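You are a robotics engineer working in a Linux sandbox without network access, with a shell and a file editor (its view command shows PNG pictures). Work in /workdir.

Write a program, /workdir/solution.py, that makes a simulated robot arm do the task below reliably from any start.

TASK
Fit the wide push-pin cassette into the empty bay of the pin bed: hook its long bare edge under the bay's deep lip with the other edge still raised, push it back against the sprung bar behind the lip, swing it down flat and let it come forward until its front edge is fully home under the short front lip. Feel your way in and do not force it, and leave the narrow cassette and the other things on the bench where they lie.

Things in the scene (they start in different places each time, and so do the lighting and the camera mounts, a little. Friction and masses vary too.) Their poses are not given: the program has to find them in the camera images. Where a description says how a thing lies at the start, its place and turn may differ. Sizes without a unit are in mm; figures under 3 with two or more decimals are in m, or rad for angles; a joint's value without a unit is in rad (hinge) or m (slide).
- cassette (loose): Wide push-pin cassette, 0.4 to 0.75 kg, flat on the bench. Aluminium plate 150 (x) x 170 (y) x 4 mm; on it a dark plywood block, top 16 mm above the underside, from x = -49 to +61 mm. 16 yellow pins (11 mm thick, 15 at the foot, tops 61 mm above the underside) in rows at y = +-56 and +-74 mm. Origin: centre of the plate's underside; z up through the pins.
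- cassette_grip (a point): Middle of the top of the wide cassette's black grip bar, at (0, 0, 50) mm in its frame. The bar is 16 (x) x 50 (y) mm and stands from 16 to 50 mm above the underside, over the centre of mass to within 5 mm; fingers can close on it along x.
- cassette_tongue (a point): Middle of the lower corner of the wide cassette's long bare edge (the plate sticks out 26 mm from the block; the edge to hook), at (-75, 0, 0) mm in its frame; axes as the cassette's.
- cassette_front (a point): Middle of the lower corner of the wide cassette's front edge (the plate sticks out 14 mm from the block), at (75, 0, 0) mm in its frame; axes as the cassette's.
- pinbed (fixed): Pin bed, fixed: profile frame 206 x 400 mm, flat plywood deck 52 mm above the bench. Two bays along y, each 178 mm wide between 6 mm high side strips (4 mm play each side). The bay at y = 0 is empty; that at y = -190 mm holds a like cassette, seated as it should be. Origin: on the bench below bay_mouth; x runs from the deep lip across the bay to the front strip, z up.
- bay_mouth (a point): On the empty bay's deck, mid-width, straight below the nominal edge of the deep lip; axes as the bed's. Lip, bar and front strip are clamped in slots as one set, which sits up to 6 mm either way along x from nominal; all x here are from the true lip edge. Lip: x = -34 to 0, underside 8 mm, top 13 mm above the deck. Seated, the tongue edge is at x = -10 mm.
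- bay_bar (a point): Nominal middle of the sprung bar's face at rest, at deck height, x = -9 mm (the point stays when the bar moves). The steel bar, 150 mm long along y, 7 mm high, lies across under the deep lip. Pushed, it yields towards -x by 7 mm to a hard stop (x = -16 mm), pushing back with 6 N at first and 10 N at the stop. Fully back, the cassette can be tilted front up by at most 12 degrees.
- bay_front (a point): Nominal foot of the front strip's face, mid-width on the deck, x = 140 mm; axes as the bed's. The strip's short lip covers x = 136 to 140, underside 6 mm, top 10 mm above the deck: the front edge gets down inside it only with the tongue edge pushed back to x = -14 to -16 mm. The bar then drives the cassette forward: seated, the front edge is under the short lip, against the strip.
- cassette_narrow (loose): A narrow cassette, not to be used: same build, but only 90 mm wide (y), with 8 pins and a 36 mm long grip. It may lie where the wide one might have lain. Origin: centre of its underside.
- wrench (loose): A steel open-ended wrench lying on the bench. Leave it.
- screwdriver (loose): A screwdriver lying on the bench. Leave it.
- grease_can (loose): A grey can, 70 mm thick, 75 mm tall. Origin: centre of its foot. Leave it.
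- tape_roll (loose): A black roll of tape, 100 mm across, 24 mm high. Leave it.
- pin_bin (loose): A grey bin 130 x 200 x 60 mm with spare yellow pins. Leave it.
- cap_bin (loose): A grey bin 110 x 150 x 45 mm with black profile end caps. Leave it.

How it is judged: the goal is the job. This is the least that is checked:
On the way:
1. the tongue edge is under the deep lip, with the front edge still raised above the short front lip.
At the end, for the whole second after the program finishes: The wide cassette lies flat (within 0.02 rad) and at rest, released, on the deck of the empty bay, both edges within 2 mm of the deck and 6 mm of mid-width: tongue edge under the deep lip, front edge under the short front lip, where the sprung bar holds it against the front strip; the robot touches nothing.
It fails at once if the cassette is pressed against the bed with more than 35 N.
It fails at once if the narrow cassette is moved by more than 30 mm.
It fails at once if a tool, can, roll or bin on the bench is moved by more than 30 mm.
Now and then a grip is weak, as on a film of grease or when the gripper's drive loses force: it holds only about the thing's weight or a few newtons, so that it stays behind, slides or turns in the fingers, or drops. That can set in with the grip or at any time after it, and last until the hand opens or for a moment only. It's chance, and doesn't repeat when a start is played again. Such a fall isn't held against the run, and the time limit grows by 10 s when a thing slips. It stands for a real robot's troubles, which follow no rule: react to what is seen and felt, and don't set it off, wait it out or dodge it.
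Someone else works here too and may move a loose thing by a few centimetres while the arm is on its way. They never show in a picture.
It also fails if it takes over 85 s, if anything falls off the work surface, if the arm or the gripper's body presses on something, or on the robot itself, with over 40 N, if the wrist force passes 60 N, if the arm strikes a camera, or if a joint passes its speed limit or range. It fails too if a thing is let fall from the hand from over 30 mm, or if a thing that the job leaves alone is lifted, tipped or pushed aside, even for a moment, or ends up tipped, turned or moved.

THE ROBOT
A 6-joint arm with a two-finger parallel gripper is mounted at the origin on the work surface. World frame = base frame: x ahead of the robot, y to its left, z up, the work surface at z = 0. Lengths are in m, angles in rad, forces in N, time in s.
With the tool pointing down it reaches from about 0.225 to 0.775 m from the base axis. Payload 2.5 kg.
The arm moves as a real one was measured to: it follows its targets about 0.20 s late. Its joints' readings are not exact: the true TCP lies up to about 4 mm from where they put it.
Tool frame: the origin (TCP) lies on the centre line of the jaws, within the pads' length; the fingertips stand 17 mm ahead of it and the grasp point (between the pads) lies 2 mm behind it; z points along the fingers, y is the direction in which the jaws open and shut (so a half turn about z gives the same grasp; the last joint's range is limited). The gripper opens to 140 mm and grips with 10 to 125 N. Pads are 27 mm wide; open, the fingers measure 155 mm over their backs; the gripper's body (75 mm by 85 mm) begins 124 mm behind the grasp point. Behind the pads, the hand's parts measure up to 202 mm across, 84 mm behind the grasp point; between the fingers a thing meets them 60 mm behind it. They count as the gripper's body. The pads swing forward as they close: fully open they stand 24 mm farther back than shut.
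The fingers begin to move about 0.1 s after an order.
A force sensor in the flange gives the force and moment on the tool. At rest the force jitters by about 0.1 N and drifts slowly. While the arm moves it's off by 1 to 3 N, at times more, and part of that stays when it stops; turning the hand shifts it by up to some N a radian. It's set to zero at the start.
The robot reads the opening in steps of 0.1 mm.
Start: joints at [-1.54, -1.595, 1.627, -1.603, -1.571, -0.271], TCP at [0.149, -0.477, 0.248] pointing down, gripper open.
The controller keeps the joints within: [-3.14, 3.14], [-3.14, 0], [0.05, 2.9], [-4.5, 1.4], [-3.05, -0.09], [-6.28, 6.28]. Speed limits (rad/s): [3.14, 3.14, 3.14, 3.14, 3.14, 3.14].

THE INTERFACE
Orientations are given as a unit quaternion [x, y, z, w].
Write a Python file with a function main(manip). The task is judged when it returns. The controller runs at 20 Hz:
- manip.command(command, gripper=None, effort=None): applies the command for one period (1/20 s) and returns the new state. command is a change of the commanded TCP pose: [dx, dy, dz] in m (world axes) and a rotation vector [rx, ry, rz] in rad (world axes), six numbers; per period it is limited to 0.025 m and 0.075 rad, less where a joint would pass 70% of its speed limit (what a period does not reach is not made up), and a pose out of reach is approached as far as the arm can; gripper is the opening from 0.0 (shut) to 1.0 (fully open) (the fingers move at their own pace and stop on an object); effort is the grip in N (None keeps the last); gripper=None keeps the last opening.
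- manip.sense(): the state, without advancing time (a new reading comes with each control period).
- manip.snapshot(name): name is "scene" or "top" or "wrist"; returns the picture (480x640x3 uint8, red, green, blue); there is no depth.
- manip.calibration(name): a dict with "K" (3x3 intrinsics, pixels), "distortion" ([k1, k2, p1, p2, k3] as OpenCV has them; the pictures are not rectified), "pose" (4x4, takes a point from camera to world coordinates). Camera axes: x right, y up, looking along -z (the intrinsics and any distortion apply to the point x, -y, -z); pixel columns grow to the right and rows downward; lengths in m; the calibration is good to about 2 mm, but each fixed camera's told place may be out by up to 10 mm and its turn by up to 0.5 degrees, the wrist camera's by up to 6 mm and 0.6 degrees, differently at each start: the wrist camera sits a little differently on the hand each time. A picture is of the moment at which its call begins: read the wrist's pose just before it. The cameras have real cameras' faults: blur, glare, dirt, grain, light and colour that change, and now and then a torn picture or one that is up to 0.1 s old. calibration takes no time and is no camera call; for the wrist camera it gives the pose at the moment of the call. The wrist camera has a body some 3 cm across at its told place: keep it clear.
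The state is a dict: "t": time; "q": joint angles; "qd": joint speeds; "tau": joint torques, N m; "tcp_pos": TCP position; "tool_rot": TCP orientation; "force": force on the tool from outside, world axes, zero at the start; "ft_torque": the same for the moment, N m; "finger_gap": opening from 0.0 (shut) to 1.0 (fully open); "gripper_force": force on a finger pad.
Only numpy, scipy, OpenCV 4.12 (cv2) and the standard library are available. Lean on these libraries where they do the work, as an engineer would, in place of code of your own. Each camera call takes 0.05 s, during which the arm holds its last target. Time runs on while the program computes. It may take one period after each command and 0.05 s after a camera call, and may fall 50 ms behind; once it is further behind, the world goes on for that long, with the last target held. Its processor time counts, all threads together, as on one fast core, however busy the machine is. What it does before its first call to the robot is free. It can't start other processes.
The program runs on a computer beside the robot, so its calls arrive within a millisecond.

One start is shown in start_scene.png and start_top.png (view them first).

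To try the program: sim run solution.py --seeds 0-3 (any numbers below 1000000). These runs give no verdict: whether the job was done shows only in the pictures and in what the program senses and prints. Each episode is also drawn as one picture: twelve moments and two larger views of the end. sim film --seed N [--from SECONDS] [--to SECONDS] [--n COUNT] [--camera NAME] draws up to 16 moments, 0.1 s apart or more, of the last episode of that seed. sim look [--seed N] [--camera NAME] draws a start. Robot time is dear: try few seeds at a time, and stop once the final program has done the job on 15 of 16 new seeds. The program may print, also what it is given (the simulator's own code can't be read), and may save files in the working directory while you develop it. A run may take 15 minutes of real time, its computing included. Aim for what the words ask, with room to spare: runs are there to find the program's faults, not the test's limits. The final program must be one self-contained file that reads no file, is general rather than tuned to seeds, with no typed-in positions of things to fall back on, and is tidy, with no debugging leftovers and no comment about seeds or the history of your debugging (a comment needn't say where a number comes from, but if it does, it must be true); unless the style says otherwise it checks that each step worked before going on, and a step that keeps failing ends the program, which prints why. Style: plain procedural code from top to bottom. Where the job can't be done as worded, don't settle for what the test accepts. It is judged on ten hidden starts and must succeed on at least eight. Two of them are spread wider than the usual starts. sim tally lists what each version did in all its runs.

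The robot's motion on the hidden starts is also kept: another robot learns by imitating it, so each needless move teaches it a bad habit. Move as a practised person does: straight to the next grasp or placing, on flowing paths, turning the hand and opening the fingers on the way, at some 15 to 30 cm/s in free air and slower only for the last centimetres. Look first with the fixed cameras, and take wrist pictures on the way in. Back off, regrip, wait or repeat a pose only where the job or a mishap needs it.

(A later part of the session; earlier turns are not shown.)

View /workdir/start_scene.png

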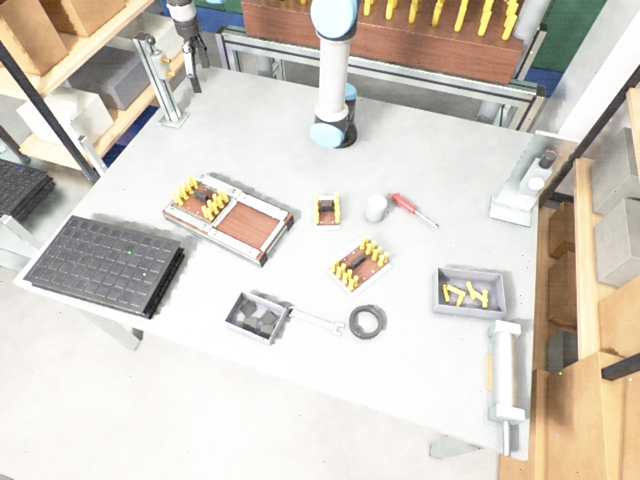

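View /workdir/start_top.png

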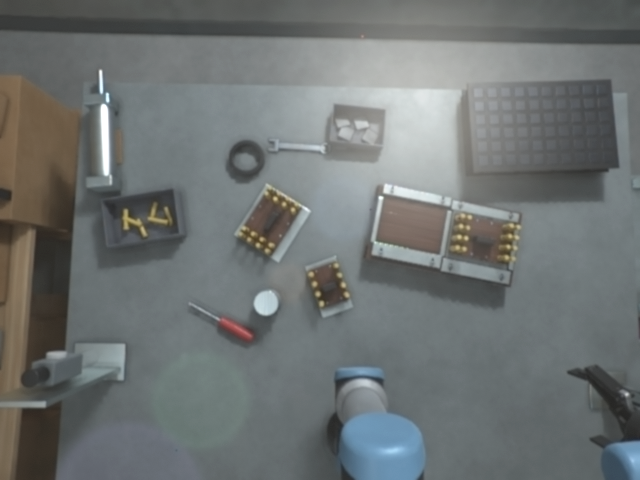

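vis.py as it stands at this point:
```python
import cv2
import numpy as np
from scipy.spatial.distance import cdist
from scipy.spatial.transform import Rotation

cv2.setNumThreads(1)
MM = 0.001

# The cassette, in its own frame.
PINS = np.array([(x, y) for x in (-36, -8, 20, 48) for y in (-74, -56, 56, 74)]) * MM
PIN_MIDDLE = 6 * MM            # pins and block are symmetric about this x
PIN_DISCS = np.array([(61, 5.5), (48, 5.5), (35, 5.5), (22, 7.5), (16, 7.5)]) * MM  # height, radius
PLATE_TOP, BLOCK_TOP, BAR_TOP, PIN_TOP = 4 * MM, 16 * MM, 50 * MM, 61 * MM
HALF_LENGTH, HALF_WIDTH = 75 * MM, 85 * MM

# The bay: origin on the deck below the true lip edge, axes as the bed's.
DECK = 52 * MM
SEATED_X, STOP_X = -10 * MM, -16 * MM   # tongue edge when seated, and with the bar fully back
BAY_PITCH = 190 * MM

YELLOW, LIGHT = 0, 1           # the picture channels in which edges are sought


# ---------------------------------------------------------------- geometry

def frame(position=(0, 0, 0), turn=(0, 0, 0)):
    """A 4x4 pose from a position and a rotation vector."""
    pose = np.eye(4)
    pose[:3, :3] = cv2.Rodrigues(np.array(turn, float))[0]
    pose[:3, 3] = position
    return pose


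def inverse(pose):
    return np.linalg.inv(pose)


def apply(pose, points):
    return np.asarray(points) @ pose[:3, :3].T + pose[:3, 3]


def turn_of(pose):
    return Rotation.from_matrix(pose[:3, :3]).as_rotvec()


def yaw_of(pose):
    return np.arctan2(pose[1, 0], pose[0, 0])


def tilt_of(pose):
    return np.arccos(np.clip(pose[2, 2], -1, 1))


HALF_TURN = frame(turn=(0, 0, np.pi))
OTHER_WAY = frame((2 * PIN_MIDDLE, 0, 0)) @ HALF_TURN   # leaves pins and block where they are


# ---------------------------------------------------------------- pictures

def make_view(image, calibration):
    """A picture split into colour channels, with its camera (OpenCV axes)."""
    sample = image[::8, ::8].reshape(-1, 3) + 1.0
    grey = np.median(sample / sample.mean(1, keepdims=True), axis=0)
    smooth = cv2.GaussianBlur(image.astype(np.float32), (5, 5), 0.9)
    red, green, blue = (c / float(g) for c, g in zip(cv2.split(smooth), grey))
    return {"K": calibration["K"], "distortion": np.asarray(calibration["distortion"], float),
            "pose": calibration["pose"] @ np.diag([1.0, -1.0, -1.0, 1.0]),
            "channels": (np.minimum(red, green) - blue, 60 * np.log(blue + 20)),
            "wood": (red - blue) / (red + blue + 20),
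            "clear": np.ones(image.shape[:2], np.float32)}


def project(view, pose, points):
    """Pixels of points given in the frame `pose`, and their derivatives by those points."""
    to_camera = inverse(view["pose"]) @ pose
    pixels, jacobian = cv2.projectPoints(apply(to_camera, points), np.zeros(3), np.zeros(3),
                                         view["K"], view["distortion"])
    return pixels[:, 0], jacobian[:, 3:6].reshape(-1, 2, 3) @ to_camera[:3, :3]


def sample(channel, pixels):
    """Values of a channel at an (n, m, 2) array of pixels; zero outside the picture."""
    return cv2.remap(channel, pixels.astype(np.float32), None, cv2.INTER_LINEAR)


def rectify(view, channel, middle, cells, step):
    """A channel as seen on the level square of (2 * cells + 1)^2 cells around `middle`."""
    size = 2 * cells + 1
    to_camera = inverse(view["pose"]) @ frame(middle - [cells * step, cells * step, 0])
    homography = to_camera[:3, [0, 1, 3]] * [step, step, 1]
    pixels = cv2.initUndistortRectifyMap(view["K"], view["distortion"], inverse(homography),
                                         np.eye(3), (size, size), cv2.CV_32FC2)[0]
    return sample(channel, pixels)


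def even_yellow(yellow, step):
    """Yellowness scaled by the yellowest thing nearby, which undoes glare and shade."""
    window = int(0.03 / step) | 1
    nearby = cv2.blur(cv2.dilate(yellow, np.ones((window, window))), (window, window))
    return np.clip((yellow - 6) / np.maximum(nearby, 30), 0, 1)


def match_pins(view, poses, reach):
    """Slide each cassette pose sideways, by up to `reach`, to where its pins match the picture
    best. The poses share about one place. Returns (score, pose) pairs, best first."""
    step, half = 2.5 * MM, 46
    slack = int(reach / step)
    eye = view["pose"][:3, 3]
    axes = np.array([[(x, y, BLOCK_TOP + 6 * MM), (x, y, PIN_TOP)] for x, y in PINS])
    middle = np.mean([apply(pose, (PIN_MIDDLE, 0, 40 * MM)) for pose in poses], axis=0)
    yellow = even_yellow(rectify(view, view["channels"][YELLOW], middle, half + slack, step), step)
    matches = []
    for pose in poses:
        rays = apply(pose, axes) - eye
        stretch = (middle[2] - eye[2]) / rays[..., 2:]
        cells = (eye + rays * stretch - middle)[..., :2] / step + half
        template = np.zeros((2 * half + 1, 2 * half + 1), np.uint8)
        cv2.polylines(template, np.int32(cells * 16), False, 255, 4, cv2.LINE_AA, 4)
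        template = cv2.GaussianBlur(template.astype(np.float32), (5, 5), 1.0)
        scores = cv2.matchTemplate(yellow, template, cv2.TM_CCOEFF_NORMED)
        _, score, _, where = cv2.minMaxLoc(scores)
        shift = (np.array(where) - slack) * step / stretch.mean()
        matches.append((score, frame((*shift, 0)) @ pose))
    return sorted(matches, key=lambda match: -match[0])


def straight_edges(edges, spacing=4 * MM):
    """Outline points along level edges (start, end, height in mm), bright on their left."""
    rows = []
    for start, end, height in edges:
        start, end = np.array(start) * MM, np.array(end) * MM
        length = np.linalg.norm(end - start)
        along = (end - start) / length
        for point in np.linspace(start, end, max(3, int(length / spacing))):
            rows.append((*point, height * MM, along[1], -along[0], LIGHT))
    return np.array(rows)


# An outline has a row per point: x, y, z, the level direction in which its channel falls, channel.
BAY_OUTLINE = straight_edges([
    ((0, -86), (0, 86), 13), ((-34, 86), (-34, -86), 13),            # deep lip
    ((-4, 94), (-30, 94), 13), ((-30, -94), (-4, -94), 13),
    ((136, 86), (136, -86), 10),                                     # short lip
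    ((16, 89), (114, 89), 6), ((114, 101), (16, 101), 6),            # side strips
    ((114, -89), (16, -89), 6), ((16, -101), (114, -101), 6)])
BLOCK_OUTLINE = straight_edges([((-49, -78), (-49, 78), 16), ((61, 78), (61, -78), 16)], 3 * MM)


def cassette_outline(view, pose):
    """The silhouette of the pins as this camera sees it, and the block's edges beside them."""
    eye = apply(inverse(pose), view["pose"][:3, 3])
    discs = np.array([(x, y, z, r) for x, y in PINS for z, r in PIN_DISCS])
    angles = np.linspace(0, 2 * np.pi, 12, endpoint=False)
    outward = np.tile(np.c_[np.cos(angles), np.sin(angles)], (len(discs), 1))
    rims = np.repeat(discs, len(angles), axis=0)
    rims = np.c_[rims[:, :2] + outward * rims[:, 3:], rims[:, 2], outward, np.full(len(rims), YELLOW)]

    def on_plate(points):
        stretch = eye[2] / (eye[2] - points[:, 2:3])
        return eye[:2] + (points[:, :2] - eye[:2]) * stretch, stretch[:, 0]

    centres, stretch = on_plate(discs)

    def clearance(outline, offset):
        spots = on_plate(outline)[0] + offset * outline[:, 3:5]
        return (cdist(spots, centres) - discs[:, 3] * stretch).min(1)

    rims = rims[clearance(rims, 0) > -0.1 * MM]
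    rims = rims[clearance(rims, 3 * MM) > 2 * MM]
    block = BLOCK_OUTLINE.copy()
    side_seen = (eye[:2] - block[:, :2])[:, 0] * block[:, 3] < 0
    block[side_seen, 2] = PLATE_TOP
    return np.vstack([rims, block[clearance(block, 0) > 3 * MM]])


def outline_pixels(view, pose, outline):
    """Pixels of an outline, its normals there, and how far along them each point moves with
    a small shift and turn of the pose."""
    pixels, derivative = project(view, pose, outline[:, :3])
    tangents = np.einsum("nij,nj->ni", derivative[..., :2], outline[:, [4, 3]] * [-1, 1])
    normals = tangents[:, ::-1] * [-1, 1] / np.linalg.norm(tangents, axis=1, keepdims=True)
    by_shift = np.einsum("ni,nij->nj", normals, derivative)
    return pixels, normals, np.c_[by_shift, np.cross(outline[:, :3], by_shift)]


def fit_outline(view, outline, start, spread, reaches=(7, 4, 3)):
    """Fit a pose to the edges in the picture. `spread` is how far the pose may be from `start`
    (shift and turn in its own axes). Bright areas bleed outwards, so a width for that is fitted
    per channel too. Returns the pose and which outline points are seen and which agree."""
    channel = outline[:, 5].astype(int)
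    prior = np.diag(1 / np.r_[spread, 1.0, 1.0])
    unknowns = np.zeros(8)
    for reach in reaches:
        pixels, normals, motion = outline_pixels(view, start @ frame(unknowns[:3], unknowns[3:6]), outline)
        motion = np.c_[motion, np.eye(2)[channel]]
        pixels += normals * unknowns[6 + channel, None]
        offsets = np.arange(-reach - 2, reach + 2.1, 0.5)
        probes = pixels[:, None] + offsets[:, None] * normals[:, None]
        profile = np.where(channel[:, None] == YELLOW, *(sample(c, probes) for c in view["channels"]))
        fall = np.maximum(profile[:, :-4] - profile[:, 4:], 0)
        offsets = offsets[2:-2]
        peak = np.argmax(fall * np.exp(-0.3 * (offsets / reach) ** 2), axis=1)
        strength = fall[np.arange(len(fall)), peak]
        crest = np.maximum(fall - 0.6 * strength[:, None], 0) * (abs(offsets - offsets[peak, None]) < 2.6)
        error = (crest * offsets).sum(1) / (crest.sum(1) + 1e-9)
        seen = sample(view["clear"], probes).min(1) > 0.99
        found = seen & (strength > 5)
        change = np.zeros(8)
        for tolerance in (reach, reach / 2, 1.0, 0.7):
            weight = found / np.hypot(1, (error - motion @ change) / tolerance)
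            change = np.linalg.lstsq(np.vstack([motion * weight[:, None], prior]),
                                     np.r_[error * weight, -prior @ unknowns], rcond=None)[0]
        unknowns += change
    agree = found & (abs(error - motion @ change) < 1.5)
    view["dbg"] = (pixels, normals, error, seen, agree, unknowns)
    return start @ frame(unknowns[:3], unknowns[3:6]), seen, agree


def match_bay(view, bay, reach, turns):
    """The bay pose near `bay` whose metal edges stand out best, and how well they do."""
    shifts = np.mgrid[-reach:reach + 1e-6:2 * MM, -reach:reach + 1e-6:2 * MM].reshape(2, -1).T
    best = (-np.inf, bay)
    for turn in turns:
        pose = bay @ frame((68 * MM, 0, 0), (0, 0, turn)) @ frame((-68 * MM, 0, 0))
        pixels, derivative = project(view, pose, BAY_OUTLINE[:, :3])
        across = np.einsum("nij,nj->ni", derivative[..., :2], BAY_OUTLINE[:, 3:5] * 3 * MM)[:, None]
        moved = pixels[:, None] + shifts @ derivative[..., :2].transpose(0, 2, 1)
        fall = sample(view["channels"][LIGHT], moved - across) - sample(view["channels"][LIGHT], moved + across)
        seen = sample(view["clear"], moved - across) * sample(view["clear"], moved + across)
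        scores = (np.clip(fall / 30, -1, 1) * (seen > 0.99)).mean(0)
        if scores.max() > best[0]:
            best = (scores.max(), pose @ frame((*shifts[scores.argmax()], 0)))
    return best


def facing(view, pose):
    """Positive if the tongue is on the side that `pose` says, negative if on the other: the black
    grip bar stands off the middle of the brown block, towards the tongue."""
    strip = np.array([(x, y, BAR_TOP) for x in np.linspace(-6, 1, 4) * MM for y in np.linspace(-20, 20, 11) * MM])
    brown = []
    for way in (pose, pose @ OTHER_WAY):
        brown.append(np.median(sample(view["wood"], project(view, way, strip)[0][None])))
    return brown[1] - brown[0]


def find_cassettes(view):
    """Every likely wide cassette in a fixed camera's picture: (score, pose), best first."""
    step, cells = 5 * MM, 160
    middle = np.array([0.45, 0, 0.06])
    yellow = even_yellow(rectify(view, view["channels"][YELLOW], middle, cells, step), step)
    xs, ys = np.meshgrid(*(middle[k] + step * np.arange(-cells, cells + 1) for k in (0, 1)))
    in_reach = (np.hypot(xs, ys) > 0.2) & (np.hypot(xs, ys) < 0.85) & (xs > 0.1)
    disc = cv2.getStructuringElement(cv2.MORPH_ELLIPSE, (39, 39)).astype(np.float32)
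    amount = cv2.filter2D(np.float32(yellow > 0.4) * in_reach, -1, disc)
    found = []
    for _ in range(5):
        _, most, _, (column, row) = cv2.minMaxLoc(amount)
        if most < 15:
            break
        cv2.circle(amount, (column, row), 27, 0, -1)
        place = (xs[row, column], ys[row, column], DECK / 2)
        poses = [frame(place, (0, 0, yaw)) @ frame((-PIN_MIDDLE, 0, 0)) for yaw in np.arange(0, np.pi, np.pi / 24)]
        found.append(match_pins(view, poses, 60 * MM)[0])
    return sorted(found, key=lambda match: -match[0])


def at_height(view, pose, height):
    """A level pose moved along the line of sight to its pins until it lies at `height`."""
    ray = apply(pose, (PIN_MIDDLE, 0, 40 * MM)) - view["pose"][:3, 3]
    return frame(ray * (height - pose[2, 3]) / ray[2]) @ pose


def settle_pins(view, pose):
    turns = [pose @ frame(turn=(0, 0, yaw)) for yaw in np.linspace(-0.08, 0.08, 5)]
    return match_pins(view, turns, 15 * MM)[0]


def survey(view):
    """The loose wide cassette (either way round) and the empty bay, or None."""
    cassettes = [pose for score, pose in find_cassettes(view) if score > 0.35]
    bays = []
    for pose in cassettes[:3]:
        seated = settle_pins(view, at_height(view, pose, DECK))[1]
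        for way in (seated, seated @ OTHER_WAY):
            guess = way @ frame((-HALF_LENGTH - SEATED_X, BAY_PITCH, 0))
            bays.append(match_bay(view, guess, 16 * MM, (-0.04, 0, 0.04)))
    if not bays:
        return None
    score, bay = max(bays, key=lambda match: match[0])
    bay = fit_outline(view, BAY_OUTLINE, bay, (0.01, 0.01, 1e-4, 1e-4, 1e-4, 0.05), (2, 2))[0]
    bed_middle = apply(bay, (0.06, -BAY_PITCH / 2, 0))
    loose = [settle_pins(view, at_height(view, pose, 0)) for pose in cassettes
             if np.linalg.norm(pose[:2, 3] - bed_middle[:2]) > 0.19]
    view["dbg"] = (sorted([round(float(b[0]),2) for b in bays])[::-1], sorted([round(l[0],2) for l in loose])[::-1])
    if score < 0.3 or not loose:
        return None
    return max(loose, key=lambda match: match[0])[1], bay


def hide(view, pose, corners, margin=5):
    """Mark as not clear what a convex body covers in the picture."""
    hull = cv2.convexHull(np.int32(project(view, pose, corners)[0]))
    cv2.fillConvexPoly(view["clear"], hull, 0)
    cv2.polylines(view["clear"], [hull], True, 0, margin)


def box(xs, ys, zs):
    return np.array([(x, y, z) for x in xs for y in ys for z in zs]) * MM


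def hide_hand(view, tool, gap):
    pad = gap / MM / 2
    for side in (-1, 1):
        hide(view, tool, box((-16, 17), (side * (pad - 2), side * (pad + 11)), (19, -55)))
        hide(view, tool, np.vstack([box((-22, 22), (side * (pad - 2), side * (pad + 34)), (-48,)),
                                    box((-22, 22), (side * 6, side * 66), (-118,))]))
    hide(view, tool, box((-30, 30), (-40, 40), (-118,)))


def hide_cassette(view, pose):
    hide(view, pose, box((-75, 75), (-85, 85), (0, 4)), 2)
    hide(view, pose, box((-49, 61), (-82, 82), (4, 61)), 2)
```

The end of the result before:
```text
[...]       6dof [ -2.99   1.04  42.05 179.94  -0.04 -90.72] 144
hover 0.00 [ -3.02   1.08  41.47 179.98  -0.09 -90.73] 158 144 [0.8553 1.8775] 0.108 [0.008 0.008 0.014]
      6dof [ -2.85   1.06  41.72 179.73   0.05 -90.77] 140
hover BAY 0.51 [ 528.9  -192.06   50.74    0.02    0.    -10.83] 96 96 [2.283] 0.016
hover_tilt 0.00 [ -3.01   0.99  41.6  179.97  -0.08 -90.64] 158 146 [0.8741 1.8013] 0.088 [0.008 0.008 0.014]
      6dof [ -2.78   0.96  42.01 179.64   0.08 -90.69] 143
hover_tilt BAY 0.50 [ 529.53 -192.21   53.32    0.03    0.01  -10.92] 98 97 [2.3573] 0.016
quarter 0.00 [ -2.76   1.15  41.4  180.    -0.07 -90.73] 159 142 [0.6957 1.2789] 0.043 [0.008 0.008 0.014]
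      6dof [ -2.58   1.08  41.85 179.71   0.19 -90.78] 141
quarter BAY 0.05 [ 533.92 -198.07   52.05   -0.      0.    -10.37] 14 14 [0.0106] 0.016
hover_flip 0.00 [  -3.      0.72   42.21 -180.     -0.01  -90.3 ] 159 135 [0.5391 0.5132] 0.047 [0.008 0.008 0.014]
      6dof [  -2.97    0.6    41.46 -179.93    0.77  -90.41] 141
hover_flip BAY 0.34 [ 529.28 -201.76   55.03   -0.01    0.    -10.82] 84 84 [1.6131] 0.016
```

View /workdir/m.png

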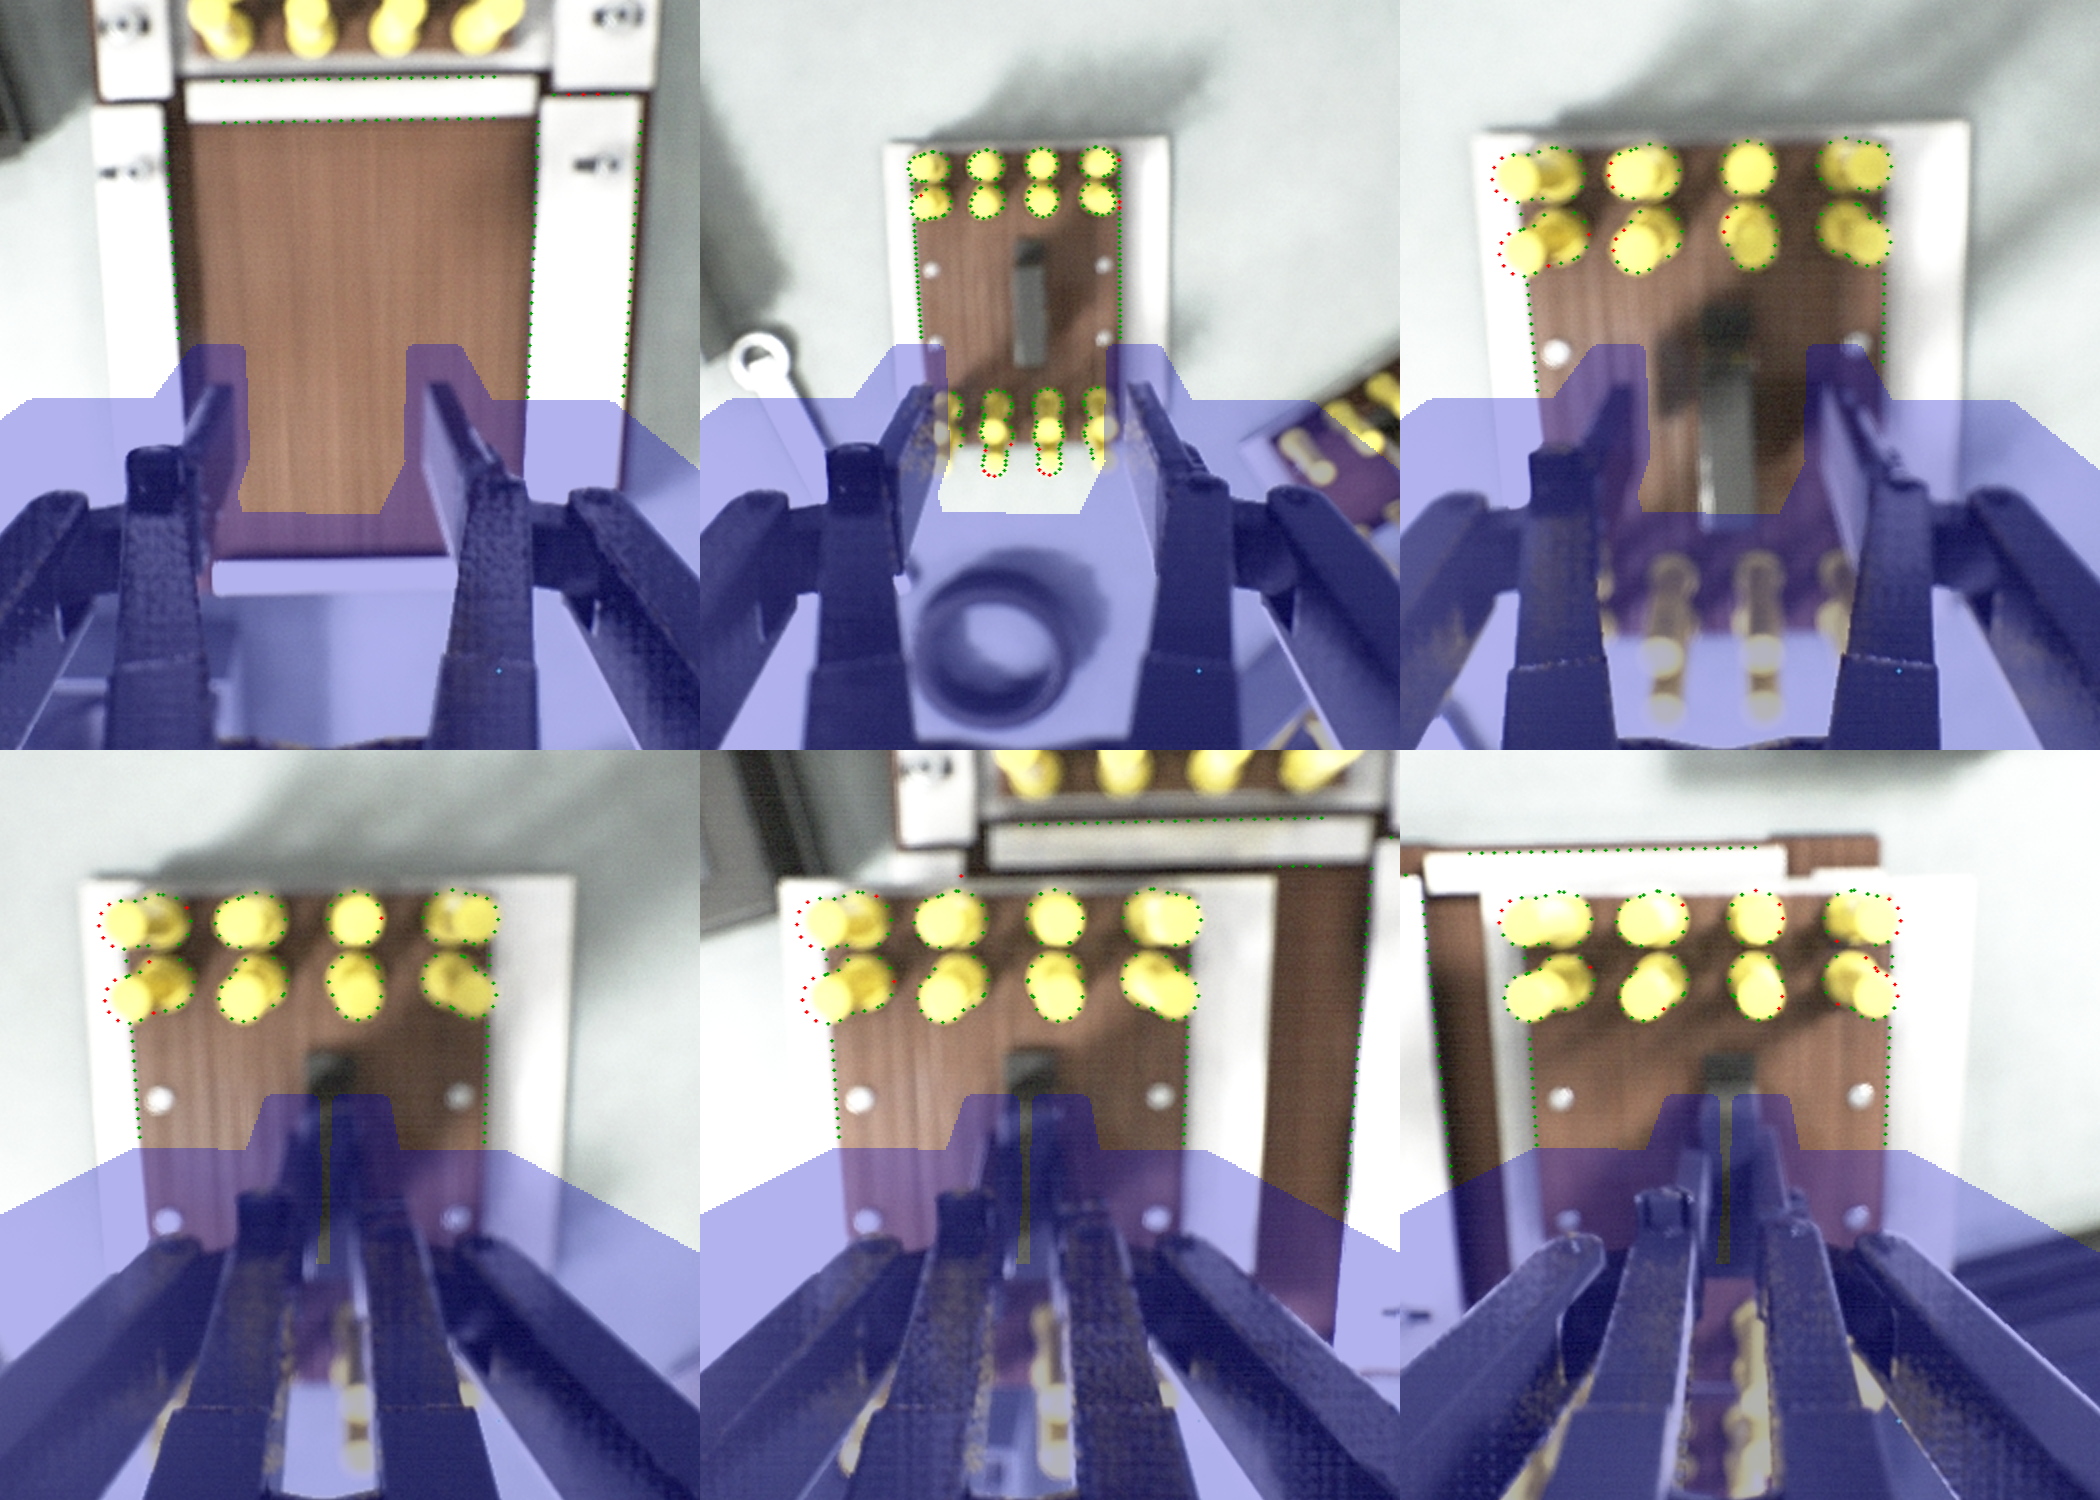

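```bash
cd /workdir; python3 - <<'E'
s=open('vis.py').read()
s=s.replace('''YELLOW, LIGHT = 0, 1           # the picture channels in which edges are sought
''','''# Kinds of edge: pin against the block, pin against anything else, metal against wood.
PIN_EDGE, FREE_PIN_EDGE, METAL_EDGE = range(3)
''')
s=s.replace('''"channels": (np.minimum(red, green) - blue, 60 * np.log(blue + 20)),''','''"yellow": np.minimum(red, green) - blue, "light": 60 * np.log(blue + 20),''')
s=s.replace('view["channels"][YELLOW]','view["yellow"]').replace('view["channels"][LIGHT]','view["light"]')
s=s.replace('-along[0], LIGHT))','-along[0], METAL_EDGE))').replace('np.full(len(rims), YELLOW)','np.full(len(rims), PIN_EDGE)')
s=s.replace("in which its channel falls, channel.","from its bright side to its dark, kind.")
s=s.replace('''    def on_plate(points):
        stretch = eye[2] / (eye[2] - points[:, 2:3])''','''    def on_block(points):
        stretch = (eye[2] - BLOCK_TOP) / (eye[2] - points[:, 2:3])''').replace('on_plate','on_block')
s=s.replace('''    block = BLOCK_OUTLINE.copy()''','''    backdrop = on_block(rims)[0] + 2 * MM * rims[:, 3:5]
    rims[(abs(backdrop - [PIN_MIDDLE, 0]) > [55 * MM, 82 * MM]).any(1), 5] = FREE_PIN_EDGE
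    block = BLOCK_OUTLINE.copy()''')
s=s.replace('''    channel = outline[:, 5].astype(int)
    prior = np.diag(1 / np.r_[spread, 1.0, 1.0])
    unknowns = np.zeros(8)''','''    kind = outline[:, 5].astype(int)
    prior = np.diag(1 / np.r_[spread, np.ones(3)])
    unknowns = np.zeros(9)''').replace('np.eye(2)[channel]','np.eye(3)[kind]').replace('6 + channel','6 + kind').replace('np.zeros(8)','np.zeros(9)')
s=s.replace('''np.where(channel[:, None] == YELLOW, *(sample(c, probes) for c in view["channels"]))''','''np.where(kind[:, None] == METAL_EDGE, sample(view["light"], probes), sample(view["yellow"], probes))''').replace("per channel too","per kind of edge too")
a=s.index('def hide_hand');b=s.index('def hide_cassette')
s=s[:a]+'''def hide_hand(view, tool, gap):
    pad = gap / MM / 2
    for side in (-1, 1):
        finger = box((-14, 14), (pad - 1, pad + 9), (15, -55))
        linkage = np.vstack([box((-14, 14), (pad - 2, pad + 15), (-50,)), box((-14, 14), (pad + 32,), (-72,)),
                             box((-14, 14), (0.5 * pad, 62), (-145,))])
        hide(view, tool, finger * [1, side, 1])
        hide(view, tool, linkage * [1, side, 1])
    hide(view, tool, box((5, 14), (-40, 40), (-135, -145)))


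'''+s[b:]
open('vis.py','w').write(s)
E
sed -i 's/\[5\]\[7:\]/[5][8:]/' t2.py; OMP_NUM_THREADS=1 python3 t2.py
```

View /workdir/m.png

```text
bed_high BAY 0.76 [ 528.57 -192.24   48.64   -0.      0.03  -10.76] 190 179 [1.5691] 0.019
bed_low BAY 0.68 [ 527.96 -192.35   49.4     0.01    0.03  -10.72] 174 159 [2.0657] 0.018
c22 0.87 [563.15 149.73  -0.46  -0.04   0.02 -31.71] 287 273 [ 0.6639 -0.5268  0.9273] 0.160 [0.008 0.013 0.02 ]
      6dof [562.92 149.53  -0.24  -0.57   0.16 -31.72] 274
c14 0.84 [562.36 150.06  -1.36  -0.02  -0.03 -31.75] 268 257 [ 0.6908 -0.917   1.1341] 0.158 [0.006 0.01  0.017]
      6dof [562.38 149.94  -1.4   -0.19  -0.21 -31.77] 259
c08 0.83 [561.7  150.49  -1.16   0.02  -0.01 -31.78] 246 226 [ 0.4819 -0.4634  1.5215] 0.125 [0.008 0.013 0.02 ]
      6dof [561.74 150.49  -1.08   0.06  -0.13 -31.76] 228
c04 0.70 [561.19 150.81  -0.71   0.07   0.03 -31.68] 224 194 [ 0.4082 -0.6743  2.0408] 0.133 [0.009 0.014 0.02 ]
      6dof [561.26 150.98  -0.75   0.36   0.06 -31.65] 199
closed 0.61 [560.98 151.19  -1.85   0.03   0.04 -32.44] 166 154 [ 0.5522 -0.4044  1.5542] 0.064 [0.007 0.012 0.018]
      6dof [561.02 151.31  -1.62   0.16   0.13 -32.44] 156
held [ -3.     1.34  42.32 179.99  -0.1  -90.95]
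lifted 0.00 [ -2.91   1.11  41.68 179.98  -0.08 -90.72] 172 158 [ 0.4178 -0.0865  1.3125] 0.116 [0.008 0.008 0.014]
      6dof [ -2.76   1.09  41.87 179.81   0.05 -90.77] 157
hover 0.00 [ -2.9    1.18  41.32 179.95  -0.08 -90.8 ] 172 159 [0.9026 0.3891 1.9507] 0.104 [0.007 0.007 0.014]
      6dof [ -2.44   1.13  41.98 179.36   0.14 -90.84] 154
hover BAY 0.55 [ 530.81 -192.16   55.09    0.01    0.    -10.92] 111 110 [1.9278] 0.017
hover_tilt 0.00 [ -2.86   1.08  41.3  179.94  -0.07 -90.7 ] 172 160 [0.9252 0.3056 2.0042] 0.088 [0.006 0.006 0.013]
      6dof [ -2.39   1.03  41.93 179.33   0.24 -90.77] 157
hover_tilt BAY 0.57 [ 529.57 -192.08   53.14    0.02    0.01  -11.02] 116 115 [2.4415] 0.018
quarter 0.00 [ -2.5    1.23  41.11 179.96  -0.03 -90.77] 172 155 [ 1.0019 -0.5247  1.4272] 0.043 [0.005 0.005 0.012]
      6dof [ -1.98   1.14  41.57 179.31   0.36 -90.85] 155
quarter BAY 0.09 [ 535.89 -198.43   52.04   -0.      0.    -10.35] 23 23 [0.0104] 0.016
hover_flip 0.00 [ -2.77   0.81  41.22 179.97   0.02 -90.34] 172 161 [ 0.7158 -0.5448  0.8432] 0.045 [0.008 0.008 0.015]
      6dof [ -2.63   0.71  40.77 179.89   0.64 -90.47] 162
hover_flip BAY 0.41 [ 529.25 -201.77   55.02   -0.01    0.    -10.84] 100 100 [1.665] 0.019
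```

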